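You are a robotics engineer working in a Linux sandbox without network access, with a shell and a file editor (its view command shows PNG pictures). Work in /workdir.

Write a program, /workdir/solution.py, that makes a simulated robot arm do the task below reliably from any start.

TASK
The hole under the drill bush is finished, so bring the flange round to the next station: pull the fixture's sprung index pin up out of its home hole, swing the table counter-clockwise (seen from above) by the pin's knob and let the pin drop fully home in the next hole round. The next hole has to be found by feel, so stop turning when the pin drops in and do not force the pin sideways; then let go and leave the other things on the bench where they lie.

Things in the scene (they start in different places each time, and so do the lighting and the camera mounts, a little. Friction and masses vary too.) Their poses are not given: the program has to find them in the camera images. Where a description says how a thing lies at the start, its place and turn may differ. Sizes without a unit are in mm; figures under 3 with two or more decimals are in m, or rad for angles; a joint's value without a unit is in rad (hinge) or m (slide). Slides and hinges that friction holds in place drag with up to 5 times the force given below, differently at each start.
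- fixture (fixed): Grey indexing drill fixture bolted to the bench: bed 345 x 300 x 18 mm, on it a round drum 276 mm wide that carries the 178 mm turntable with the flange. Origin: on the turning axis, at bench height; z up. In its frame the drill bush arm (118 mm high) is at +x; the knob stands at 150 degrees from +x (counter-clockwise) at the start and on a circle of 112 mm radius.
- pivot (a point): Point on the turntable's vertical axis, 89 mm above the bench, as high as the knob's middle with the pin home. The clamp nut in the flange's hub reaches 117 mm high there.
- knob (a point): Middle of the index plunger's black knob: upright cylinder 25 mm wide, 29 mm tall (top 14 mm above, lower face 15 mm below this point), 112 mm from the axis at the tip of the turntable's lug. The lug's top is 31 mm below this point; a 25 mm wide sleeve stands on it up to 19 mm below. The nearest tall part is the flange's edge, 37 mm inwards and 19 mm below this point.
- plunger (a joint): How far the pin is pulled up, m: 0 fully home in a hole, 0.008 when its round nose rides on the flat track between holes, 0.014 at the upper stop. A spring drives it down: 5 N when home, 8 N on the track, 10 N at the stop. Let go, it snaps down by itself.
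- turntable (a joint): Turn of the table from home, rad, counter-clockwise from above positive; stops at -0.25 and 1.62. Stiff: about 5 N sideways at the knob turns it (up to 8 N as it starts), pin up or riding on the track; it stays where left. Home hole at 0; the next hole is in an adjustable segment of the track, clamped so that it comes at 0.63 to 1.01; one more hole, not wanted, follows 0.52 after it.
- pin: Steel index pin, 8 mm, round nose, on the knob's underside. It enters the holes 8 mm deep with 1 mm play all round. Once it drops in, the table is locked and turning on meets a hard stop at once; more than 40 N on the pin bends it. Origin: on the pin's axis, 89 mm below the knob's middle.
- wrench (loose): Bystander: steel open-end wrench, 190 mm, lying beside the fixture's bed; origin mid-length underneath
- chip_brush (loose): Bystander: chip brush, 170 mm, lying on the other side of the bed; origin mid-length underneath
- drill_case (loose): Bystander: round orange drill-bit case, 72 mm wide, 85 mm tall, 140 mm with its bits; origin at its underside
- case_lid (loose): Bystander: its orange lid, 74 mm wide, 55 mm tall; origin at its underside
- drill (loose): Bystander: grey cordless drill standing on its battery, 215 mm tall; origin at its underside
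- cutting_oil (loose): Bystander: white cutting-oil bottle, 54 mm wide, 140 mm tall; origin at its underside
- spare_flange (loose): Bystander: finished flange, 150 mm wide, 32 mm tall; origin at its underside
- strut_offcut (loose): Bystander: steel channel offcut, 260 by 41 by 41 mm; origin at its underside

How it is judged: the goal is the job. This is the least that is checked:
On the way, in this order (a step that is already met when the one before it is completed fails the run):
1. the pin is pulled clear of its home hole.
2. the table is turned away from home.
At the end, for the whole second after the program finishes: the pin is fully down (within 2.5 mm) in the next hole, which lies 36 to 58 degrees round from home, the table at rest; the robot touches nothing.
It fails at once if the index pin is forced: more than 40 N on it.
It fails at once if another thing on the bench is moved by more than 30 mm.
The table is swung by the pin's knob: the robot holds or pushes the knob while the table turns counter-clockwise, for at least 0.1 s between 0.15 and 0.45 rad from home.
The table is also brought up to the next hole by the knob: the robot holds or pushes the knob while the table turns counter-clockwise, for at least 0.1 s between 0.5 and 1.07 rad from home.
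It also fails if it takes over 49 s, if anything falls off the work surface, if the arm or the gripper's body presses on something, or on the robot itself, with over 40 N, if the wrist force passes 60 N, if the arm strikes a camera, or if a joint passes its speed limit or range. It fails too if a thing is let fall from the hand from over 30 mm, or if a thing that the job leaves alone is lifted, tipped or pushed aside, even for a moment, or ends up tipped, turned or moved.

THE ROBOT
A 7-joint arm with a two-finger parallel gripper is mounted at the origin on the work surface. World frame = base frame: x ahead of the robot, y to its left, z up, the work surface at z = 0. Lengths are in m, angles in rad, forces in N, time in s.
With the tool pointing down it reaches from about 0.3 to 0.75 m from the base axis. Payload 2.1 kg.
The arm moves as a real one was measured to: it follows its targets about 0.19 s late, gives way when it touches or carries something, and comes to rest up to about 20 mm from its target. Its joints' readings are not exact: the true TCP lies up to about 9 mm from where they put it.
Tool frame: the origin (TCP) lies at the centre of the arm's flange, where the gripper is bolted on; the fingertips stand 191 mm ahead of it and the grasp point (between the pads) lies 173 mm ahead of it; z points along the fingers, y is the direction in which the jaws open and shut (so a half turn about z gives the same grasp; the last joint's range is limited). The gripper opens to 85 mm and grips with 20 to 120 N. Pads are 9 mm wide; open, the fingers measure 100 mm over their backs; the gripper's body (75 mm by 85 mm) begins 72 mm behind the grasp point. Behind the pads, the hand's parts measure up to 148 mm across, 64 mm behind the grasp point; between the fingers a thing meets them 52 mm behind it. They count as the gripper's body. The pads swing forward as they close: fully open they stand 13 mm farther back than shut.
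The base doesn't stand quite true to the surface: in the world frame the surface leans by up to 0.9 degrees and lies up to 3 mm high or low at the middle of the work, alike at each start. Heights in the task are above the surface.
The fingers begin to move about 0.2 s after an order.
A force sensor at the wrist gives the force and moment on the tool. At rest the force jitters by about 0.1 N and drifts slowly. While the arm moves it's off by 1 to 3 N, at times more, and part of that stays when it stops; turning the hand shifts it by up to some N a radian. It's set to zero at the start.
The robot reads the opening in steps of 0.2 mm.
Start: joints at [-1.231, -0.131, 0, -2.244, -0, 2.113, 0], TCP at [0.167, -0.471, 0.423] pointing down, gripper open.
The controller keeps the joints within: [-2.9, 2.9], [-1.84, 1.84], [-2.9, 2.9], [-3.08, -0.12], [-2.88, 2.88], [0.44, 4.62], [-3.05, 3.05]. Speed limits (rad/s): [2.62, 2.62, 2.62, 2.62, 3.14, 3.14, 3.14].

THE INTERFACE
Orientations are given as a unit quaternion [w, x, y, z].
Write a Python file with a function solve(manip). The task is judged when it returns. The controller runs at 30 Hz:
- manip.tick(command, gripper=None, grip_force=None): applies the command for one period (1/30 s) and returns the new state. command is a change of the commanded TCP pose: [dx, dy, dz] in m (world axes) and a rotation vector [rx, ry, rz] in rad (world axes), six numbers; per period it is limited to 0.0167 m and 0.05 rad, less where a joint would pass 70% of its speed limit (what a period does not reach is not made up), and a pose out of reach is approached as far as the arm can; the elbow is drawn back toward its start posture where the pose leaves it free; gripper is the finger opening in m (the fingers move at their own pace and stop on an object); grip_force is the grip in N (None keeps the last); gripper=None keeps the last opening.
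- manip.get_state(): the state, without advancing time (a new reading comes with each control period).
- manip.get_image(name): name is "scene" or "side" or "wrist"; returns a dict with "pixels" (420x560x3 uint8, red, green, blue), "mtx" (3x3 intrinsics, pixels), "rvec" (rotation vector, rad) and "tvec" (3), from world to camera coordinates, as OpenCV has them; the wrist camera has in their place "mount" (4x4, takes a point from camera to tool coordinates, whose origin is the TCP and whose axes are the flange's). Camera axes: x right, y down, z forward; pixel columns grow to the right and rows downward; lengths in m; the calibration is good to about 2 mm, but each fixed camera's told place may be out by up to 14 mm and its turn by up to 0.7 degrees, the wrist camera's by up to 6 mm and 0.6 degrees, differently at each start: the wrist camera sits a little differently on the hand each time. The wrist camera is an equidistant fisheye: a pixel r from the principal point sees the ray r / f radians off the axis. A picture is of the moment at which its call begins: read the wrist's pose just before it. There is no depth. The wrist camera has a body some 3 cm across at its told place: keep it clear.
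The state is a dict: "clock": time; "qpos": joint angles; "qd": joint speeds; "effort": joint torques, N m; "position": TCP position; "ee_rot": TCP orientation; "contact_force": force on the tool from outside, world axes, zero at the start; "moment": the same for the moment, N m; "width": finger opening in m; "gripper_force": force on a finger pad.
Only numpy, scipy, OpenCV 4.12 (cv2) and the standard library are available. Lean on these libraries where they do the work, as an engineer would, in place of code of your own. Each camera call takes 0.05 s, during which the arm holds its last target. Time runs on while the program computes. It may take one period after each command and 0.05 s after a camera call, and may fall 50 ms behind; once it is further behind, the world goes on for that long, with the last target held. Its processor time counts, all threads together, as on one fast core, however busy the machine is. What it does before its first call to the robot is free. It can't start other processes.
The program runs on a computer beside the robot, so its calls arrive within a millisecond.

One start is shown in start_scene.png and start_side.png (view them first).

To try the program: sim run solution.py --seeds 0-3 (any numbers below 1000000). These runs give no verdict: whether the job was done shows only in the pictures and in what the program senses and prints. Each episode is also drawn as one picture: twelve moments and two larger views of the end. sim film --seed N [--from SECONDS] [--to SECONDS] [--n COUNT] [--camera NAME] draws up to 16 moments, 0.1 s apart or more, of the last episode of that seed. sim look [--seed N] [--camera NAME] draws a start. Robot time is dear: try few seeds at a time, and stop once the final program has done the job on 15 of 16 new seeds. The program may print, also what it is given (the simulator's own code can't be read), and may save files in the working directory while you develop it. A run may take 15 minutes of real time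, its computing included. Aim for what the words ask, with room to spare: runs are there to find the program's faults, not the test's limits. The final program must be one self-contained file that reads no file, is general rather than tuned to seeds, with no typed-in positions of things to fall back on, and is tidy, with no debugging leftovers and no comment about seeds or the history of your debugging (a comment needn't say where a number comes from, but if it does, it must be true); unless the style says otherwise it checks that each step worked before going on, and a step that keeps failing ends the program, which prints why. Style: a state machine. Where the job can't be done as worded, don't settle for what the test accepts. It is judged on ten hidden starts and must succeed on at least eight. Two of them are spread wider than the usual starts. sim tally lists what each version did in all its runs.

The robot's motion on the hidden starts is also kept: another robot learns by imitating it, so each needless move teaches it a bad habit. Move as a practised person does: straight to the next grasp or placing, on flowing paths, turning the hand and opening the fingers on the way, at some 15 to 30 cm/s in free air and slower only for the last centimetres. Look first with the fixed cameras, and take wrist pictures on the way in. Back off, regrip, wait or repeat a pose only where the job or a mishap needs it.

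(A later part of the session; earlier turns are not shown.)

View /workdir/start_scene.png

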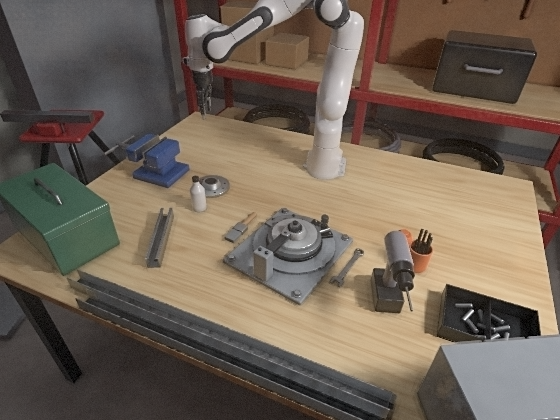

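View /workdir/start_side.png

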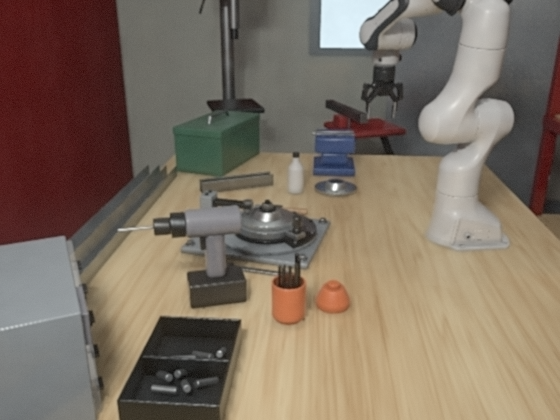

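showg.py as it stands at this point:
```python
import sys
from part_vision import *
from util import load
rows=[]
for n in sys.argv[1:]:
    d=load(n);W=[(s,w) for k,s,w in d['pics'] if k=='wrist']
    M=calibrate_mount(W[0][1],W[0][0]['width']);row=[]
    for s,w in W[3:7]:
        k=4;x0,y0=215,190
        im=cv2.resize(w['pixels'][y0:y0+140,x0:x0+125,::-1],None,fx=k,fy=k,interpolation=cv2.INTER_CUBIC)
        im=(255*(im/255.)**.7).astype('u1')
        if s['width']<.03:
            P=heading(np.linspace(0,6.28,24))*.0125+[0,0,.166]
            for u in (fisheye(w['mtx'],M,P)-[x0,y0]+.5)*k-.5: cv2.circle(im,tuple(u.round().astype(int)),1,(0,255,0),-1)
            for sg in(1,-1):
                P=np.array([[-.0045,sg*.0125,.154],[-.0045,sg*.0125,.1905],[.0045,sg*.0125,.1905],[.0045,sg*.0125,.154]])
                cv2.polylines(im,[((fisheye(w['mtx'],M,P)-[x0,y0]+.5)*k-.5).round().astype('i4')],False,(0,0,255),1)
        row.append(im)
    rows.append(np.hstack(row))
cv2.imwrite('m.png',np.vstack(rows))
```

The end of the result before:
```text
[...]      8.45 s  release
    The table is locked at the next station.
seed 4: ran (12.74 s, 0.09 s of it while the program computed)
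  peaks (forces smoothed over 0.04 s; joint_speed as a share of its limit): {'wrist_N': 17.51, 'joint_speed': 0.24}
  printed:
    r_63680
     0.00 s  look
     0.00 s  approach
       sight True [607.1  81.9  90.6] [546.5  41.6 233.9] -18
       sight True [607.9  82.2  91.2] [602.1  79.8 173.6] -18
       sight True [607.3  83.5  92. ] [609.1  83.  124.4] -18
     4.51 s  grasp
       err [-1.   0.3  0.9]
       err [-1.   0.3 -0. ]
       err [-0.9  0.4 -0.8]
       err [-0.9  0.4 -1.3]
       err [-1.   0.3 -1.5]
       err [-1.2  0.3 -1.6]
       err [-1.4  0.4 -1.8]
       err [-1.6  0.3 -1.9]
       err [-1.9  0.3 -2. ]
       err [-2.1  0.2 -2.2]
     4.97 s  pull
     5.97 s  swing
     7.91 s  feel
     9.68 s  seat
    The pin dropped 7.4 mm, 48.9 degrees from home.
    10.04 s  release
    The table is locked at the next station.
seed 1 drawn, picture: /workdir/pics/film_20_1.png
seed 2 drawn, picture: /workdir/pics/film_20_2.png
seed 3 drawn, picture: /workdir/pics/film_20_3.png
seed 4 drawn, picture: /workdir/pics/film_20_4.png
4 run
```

```bash
cd /workdir; grep -v err data/r_63680.txt | awk 'NR%2==0 || !/^T/'; for f in 44069 99867 46668; do echo $f; awk '/swing/{p=1} /seat/{p=0} p&&/^T/&&(n++%6==0){printf "%s ",$16}' data/r_$f.txt; echo; done; python3 showg.py r_44069 r_99867 r_46668 r_63680
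```

View /workdir/m.png

```text
 0.00 s  look
 0.00 s  approach
   sight True [607.1  81.9  90.6] [546.5  41.6 233.9] -18
   sight True [607.9  82.2  91.2] [602.1  79.8 173.6] -18
   sight True [607.3  83.5  92. ] [609.1  83.  124.4] -18
 4.51 s  grasp
 4.97 s  pull
T 5.01 aim 0.000 turn 0.000 aimz 1.8 z -0.0 r 112.0 Fr 0.9 drag -1.2 Fz 0.4 w 21.9 [-11.  -3.  -1.]
T 5.08 aim 0.000 turn 0.000 aimz 5.5 z 0.0 r 112.0 Fr 1.2 drag -1.6 Fz 2.7 w 21.9 [-11.  -3.  -3.]
T 5.14 aim 0.000 turn 0.000 aimz 9.2 z 0.0 r 112.1 Fr 0.6 drag -1.1 Fz 0.8 w 21.9 [-12.  -3.  -5.]
T 5.21 aim 0.000 turn 0.000 aimz 12.8 z 0.1 r 112.0 Fr -0.1 drag -0.4 Fz -1.3 w 21.9 [-12.  -3.  -6.]
T 5.28 aim 0.000 turn 0.000 aimz 16.5 z 0.2 r 112.1 Fr -0.7 drag 0.2 Fz -3.4 w 21.9 [-12.  -3.  -8.]
T 5.34 aim 0.000 turn 0.001 aimz 20.2 z 0.3 r 112.1 Fr -1.3 drag 0.7 Fz -5.3 w 21.9 [-12.  -3. -10.]
T 5.41 aim 0.000 turn -0.000 aimz 23.8 z 0.5 r 112.1 Fr -1.4 drag 0.9 Fz -6.5 w 21.9 [-12.  -3. -10.]
T 5.47 aim 0.000 turn -0.002 aimz 26.1 z 1.2 r 111.9 Fr -0.4 drag -0.6 Fz -7.0 w 21.9 [-12.  -4.  -9.]
T 5.54 aim 0.000 turn -0.004 aimz 28.2 z 2.2 r 111.9 Fr 0.3 drag -1.6 Fz -7.4 w 21.9 [-11.  -5.  -8.]
T 5.61 aim 0.000 turn -0.004 aimz 30.1 z 3.5 r 111.9 Fr 0.2 drag -1.4 Fz -7.8 w 21.9 [-11.  -5.  -9.]
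T 5.67 aim 0.000 turn -0.004 aimz 31.8 z 4.8 r 111.9 Fr 0.1 drag -1.0 Fz -8.0 w 21.9 [-11.  -6. -10.]
T 5.74 aim 0.000 turn -0.004 aimz 33.1 z 6.2 r 111.9 Fr -0.4 drag -1.0 Fz -8.2 w 21.9 [-12.  -6. -11.]
T 5.81 aim 0.000 turn -0.004 aimz 34.2 z 7.5 r 112.0 Fr -0.4 drag -0.9 Fz -8.6 w 21.9 [-12.  -7. -11.]
T 5.88 aim 0.000 turn -0.004 aimz 35.1 z 8.6 r 111.9 Fr -0.3 drag -0.7 Fz -9.2 w 21.9 [-12.  -7. -11.]
T 5.94 aim 0.000 turn -0.004 aimz 35.7 z 9.4 r 111.9 Fr -0.4 drag -0.7 Fz -9.6 w 21.9 [-12.  -7. -11.]
 5.97 s  swing
T 6.04 aim 0.011 turn -0.004 aimz 36.4 z 10.1 r 111.9 Fr -0.6 drag -0.4 Fz -10.0 w 21.9 [-12.  -7. -11.]
T 6.11 aim 0.032 turn -0.004 aimz 36.8 z 10.5 r 111.9 Fr -0.5 drag -0.3 Fz -10.2 w 21.9 [-13.  -8.  -5.]
T 6.17 aim 0.059 turn -0.004 aimz 37.0 z 10.8 r 111.9 Fr -0.3 drag -0.1 Fz -10.6 w 21.9 [-12.  -7.   7.]
T 6.24 aim 0.088 turn -0.003 aimz 37.3 z 11.1 r 111.8 Fr 0.3 drag 0.6 Fz -10.5 w 21.9 [-9. -7. 15.]
T 6.31 aim 0.119 turn -0.001 aimz 37.4 z 11.5 r 111.8 Fr 0.7 drag 0.9 Fz -10.4 w 21.9 [-7. -6. 18.]
T 6.38 aim 0.152 turn 0.008 aimz 37.5 z 11.7 r 111.9 Fr 0.8 drag 1.5 Fz -10.5 w 21.9 [-5. -5. 15.]
T 6.44 aim 0.184 turn 0.021 aimz 37.6 z 12.1 r 111.9 Fr 0.5 drag 2.9 Fz -10.9 w 21.9 [-4. -5. 10.]
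T 6.51 aim 0.217 turn 0.036 aimz 37.5 z 12.7 r 112.0 Fr 0.4 drag 3.9 Fz -11.3 w 21.9 [-3. -4.  7.]
T 6.58 aim 0.250 turn 0.053 aimz 37.4 z 13.4 r 112.0 Fr 0.2 drag 5.3 Fz -11.3 w 21.9 [-3. -3.  4.]
T 6.64 aim 0.283 turn 0.072 aimz 37.0 z 14.1 r 112.1 Fr -0.1 drag 5.8 Fz -11.4 w 21.9 [-3. -2.  1.]
T 6.71 aim 0.317 turn 0.093 aimz 36.6 z 14.2 r 112.2 Fr -0.8 drag 6.7 Fz -13.4 w 21.9 [-2. -1. -2.]
T 6.78 aim 0.350 turn 0.113 aimz 34.2 z 14.2 r 112.2 Fr -0.1 drag 7.0 Fz -11.7 w 21.9 [-2. -1. -2.]
T 6.84 aim 0.383 turn 0.135 aimz 30.4 z 14.2 r 112.3 Fr -0.2 drag 7.5 Fz -12.4 w 21.9 [-1. -1. -2.]
T 6.91 aim 0.417 turn 0.157 aimz 26.4 z 13.7 r 112.4 Fr -0.6 drag 8.2 Fz -11.1 w 21.9 [-1. -2. -3.]
T 6.97 aim 0.450 turn 0.180 aimz 22.9 z 12.3 r 112.5 Fr -1.1 drag 8.7 Fz -10.0 w 21.9 [-1. -4. -4.]
T 7.04 aim 0.483 turn 0.204 aimz 19.7 z 10.2 r 112.5 Fr -1.5 drag 8.7 Fz -9.5 w 21.9 [-1. -5. -4.]
T 7.11 aim 0.517 turn 0.228 aimz 16.6 z 7.8 r 112.6 Fr -0.6 drag 8.4 Fz -7.7 w 21.9 [-1. -6. -3.]
T 7.17 aim 0.550 turn 0.240 aimz 14.2 z 7.5 r 112.6 Fr -0.2 drag 9.0 Fz -4.8 w 21.9 [ 1. -9.  6.]
T 7.24 aim 0.583 turn 0.263 aimz 12.4 z 7.4 r 112.7 Fr -0.1 drag 9.1 Fz -3.9 w 21.9 [  0. -10.   3.]
T 7.31 aim 0.617 turn 0.285 aimz 11.0 z 7.3 r 112.7 Fr -0.6 drag 9.8 Fz -4.0 w 21.9 [  0. -11.   1.]
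T 7.38 aim 0.650 turn 0.304 aimz 9.6 z 7.1 r 112.8 Fr -0.2 drag 10.9 Fz -2.4 w 21.9 [  2. -13.   3.]
T 7.44 aim 0.683 turn 0.323 aimz 8.7 z 7.2 r 112.8 Fr 0.4 drag 11.1 Fz -1.5 w 21.9 [  2. -15.   5.]
T 7.51 aim 0.717 turn 0.345 aimz 7.9 z 7.1 r 112.9 Fr 0.7 drag 11.6 Fz -0.4 w 21.9 [  3. -15.   3.]
T 7.58 aim 0.750 turn 0.367 aimz 7.5 z 7.1 r 112.9 Fr 0.6 drag 12.3 Fz 0.4 w 21.9 [  4. -15.   2.]
T 7.64 aim 0.783 turn 0.388 aimz 7.2 z 7.2 r 112.9 Fr 0.9 drag 13.0 Fz 0.9 w 21.9 [  4. -15.   2.]
T 7.71 aim 0.817 turn 0.414 aimz 7.0 z 7.1 r 113.0 Fr 0.5 drag 13.5 Fz 1.1 w 21.9 [  5. -15.  -0.]
T 7.78 aim 0.848 turn 0.437 aimz 6.9 z 7.2 r 113.0 Fr 0.2 drag 13.3 Fz 1.0 w 21.9 [  6. -15.  -0.]
T 7.84 aim 0.871 turn 0.462 aimz 6.7 z 7.1 r 113.0 Fr 0.3 drag 13.6 Fz 0.9 w 21.9 [  6. -14.  -1.]
T 7.91 aim 0.890 turn 0.485 aimz 6.6 z 7.1 r 113.1 Fr 0.5 drag 14.8 Fz 1.2 w 21.9 [  7. -13.  -6.]
 7.91 s  feel
T 7.94 aim 0.898 turn 0.495 aimz 6.5 z 7.2 r 113.1 Fr 0.6 drag 15.3 Fz 0.9 w 21.9 [  7. -14.  -8.]
T 8.01 aim 0.914 turn 0.511 aimz 6.3 z 7.0 r 113.1 Fr 0.9 drag 15.3 Fz 1.0 w 21.9 [  7. -14.  -8.]
T 8.07 aim 0.928 turn 0.525 aimz 6.3 z 7.1 r 113.1 Fr 0.6 drag 14.9 Fz 1.2 w 21.9 [  8. -14.  -6.]
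T 8.14 aim 0.942 turn 0.540 aimz 6.1 z 7.1 r 113.2 Fr 0.6 drag 14.2 Fz 1.2 w 21.9 [  7. -13.  -6.]
T 8.21 aim 0.956 turn 0.555 aimz 6.1 z 7.0 r 113.2 Fr 0.3 drag 14.3 Fz 1.5 w 21.9 [  7. -12.  -7.]
T 8.28 aim 0.970 turn 0.568 aimz 6.1 z 6.9 r 113.2 Fr 0.6 drag 14.8 Fz 1.7 w 21.9 [  8. -12.  -6.]
T 8.34 aim 0.983 turn 0.579 aimz 6.2 z 6.9 r 113.2 Fr 1.0 drag 15.2 Fz 2.0 w 21.9 [  8. -12.  -4.]
T 8.41 aim 0.997 turn 0.591 aimz 6.4 z 6.9 r 113.3 Fr 1.8 drag 14.9 Fz 2.1 w 21.9 [  8. -11.  -3.]
T 8.47 aim 1.010 turn 0.603 aimz 6.5 z 6.8 r 113.3 Fr 1.9 drag 15.0 Fz 2.2 w 21.9 [  8. -11.  -4.]
T 8.54 aim 1.023 turn 0.615 aimz 6.7 z 6.8 r 113.3 Fr 2.1 drag 15.0 Fz 2.1 w 21.9 [  8. -11.  -3.]
T 8.61 aim 1.037 turn 0.626 aimz 6.9 z 6.8 r 113.3 Fr 2.0 drag 14.7 Fz 2.0 w 21.9 [  9. -10.  -3.]
T 8.68 aim 1.050 turn 0.642 aimz 7.0 z 6.6 r 113.4 Fr -0.1 drag 13.7 Fz -1.0 w 21.9 [ 8. -9. -6.]
T 8.74 aim 1.063 turn 0.655 aimz 6.3 z 6.4 r 113.3 Fr -0.0 drag 15.0 Fz -1.0 w 21.9 [ 10. -10.  -5.]
T 8.81 aim 1.077 turn 0.661 aimz 6.0 z 6.5 r 113.3 Fr 2.3 drag 15.6 Fz 3.0 w 21.9 [ 10. -10.   2.]
T 8.88 aim 1.090 turn 0.670 aimz 6.5 z 6.7 r 113.3 Fr 2.6 drag 15.2 Fz 3.4 w 21.9 [ 10. -10.   2.]
T 8.94 aim 1.103 turn 0.682 aimz 7.0 z 6.7 r 113.3 Fr 2.4 drag 15.8 Fz 3.3 w 21.9 [ 10. -10.   0.]
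T 9.01 aim 1.117 turn 0.694 aimz 7.5 z 6.8 r 113.3 Fr 2.3 drag 15.6 Fz 3.1 w 21.9 [10. -9. -2.]
T 9.07 aim 1.130 turn 0.706 aimz 8.0 z 6.8 r 113.3 Fr 2.9 drag 15.1 Fz 3.5 w 21.9 [10. -9. -2.]
T 9.14 aim 1.143 turn 0.719 aimz 8.6 z 6.8 r 113.3 Fr 2.7 drag 15.2 Fz 3.8 w 21.9 [10. -9. -3.]
T 9.21 aim 1.157 turn 0.731 aimz 9.2 z 6.8 r 113.3 Fr 3.1 drag 15.6 Fz 3.8 w 21.9 [10. -9. -2.]
T 9.28 aim 1.170 turn 0.744 aimz 9.8 z 6.8 r 113.3 Fr 2.9 drag 15.5 Fz 3.3 w 21.9 [10. -9. -2.]
T 9.34 aim 1.183 turn 0.756 aimz 10.3 z 6.8 r 113.3 Fr 3.2 drag 15.6 Fz 3.2 w 21.9 [10. -9. -2.]
T 9.41 aim 1.197 turn 0.768 aimz 10.8 z 6.8 r 113.3 Fr 3.4 drag 15.9 Fz 3.1 w 21.9 [10. -9. -2.]
T 9.47 aim 1.210 turn 0.784 aimz 11.2 z 6.6 r 113.5 Fr 1.6 drag 14.9 Fz 0.7 w 21.9 [10. -8. -4.]
T 9.54 aim 1.223 turn 0.810 aimz 10.7 z 6.1 r 113.7 Fr -2.8 drag 13.7 Fz -3.8 w 21.9 [  9.  -7. -14.]
T 9.61 aim 1.237 turn 0.832 aimz 9.0 z 5.0 r 113.8 Fr -5.1 drag 14.0 Fz -6.9 w 21.9 [  9.  -6. -16.]
T 9.68 aim 1.250 turn 0.849 aimz 6.5 z 3.6 r 113.8 Fr -5.9 drag 14.0 Fz -7.4 w 21.9 [  9.  -6. -11.]
 9.68 s  seat
T 9.71 aim 1.190 turn 0.858 aimz 4.9 z 2.8 r 113.8 Fr -5.8 drag 13.8 Fz -6.7 w 21.9 [  9.  -5. -10.]
T 9.78 aim 1.099 turn 0.862 aimz 2.0 z 1.6 r 113.8 Fr -5.0 drag 15.2 Fz -4.9 w 21.9 [11. -5.  1.]
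T 9.84 aim 1.033 turn 0.859 aimz -0.5 z 0.8 r 113.8 Fr -4.7 drag 13.1 Fz -4.5 w 21.9 [11. -5.  4.]
T 9.91 aim 0.984 turn 0.857 aimz -2.9 z -0.1 r 113.8 Fr -3.9 drag 9.1 Fz -4.0 w 21.9 [11. -5.  7.]
T 9.97 aim 0.949 turn 0.855 aimz -5.1 z -0.8 r 113.7 Fr -2.6 drag 6.1 Fz -2.2 w 21.9 [11. -5.  9.]
T 10.04 aim 0.923 turn 0.854 aimz -6.6 z -0.7 r 113.6 Fr -0.7 drag 4.1 Fz 1.5 w 21.9 [11. -5. 11.]
10.04 s  release
T 10.16 aim 0.878 turn 0.852 aimz -2.8 z -0.8 r 113.7 Fr -0.6 drag 2.4 Fz 2.4 w 21.9 [ 9. -5. 15.]
T 10.22 aim 0.862 turn 0.852 aimz -1.5 z -0.8 r 113.7 Fr -0.5 drag 1.2 Fz 3.0 w 21.9 [ 9. -5. 15.]
T 10.29 aim 0.858 turn 0.850 aimz -0.6 z -0.8 r 113.7 Fr -0.3 drag -0.3 Fz 3.4 w 21.9 [ 7. -5. 16.]
T 10.36 aim 0.858 turn 0.845 aimz 2.0 z -1.3 r 113.8 Fr -1.8 drag -0.6 Fz 0.2 w 30.2 [ 6. -4. 17.]
T 10.43 aim 0.858 turn 0.839 aimz 7.6 z -1.2 r 113.8 Fr -2.2 drag -0.3 Fz -0.7 w 40.3 [ 6. -4. 19.]
T 10.49 aim 0.858 turn 0.833 aimz 15.5 z -1.1 r 113.7 Fr -2.1 drag -0.4 Fz -0.5 w 49.4 [ 6. -5. 21.]
T 10.56 aim 0.858 turn 0.831 aimz 25.2 z -0.0 r 113.2 Fr -2.3 drag -0.5 Fz -1.0 w 50.0 [ 6. -6. 18.]
T 10.62 aim 0.858 turn 0.830 aimz 35.9 z 2.9 r 111.8 Fr -2.1 drag -0.7 Fz -1.6 w 50.0 [  5. -12.  13.]
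T 10.69 aim 0.858 turn 0.833 aimz 47.1 z 8.3 r 110.1 Fr -1.8 drag -0.8 Fz -1.3 w 50.0 [  4. -17.   7.]
T 10.76 aim 0.858 turn 0.836 aimz 58.1 z 16.4 r 109.0 Fr -1.9 drag -1.1 Fz -1.8 w 50.0 [  3. -20.   1.]
T 10.82 aim 0.858 turn 0.841 aimz 68.4 z 26.8 r 108.1 Fr -2.5 drag -1.0 Fz -1.9 w 50.0 [  1. -21.  -4.]
T 10.89 aim 0.858 turn 0.845 aimz 77.3 z 38.7 r 107.3 Fr -2.1 drag -0.6 Fz -1.3 w 50.0 [ -0. -23.  -8.]
T 10.96 aim 0.858 turn 0.847 aimz 84.1 z 51.1 r 106.8 Fr -2.5 drag -0.6 Fz -0.6 w 50.0 [ -2. -25. -10.]
T 11.03 aim 0.858 turn 0.848 aimz 88.3 z 63.0 r 106.7 Fr -2.9 drag 0.2 Fz 0.2 w 50.0 [ -3. -27. -10.]
T 11.09 aim 0.858 turn 0.848 aimz 89.3 z 73.2 r 106.9 Fr -2.3 drag 0.4 Fz 0.9 w 50.0 [ -5. -29. -10.]
T 11.16 aim 0.858 turn 0.847 aimz 89.3 z 81.0 r 107.1 Fr -2.3 drag -0.4 Fz 1.2 w 50.0 [ -6. -31.  -9.]
T 11.22 aim 0.858 turn 0.846 aimz 89.3 z 85.8 r 107.6 Fr -2.1 drag -0.6 Fz 0.9 w 50.0 [ -6. -32.  -8.]
T 11.29 aim 0.858 turn 0.846 aimz 89.3 z 87.8 r 108.0 Fr -2.0 drag -0.2 Fz 0.7 w 50.0 [ -7. -33.  -8.]
44069
1.6 2.5 5.3 7.7 9.6 10.2 11.7 14.6 15.2 16.8 17.5 18.0 18.5 19.1 19.3 17.9 
99867
-0.1 0.7 2.8 6.5 8.7 10.6 12.5 13.4 15.4 15.6 17.1 16.7 16.6 16.5 17.3 17.2 16.9 16.3 
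46668
0.8 1.7 3.7 6.3 8.9 10.3 12.7 13.1 14.5 15.0 16.1 15.2 14.1 13.5
```

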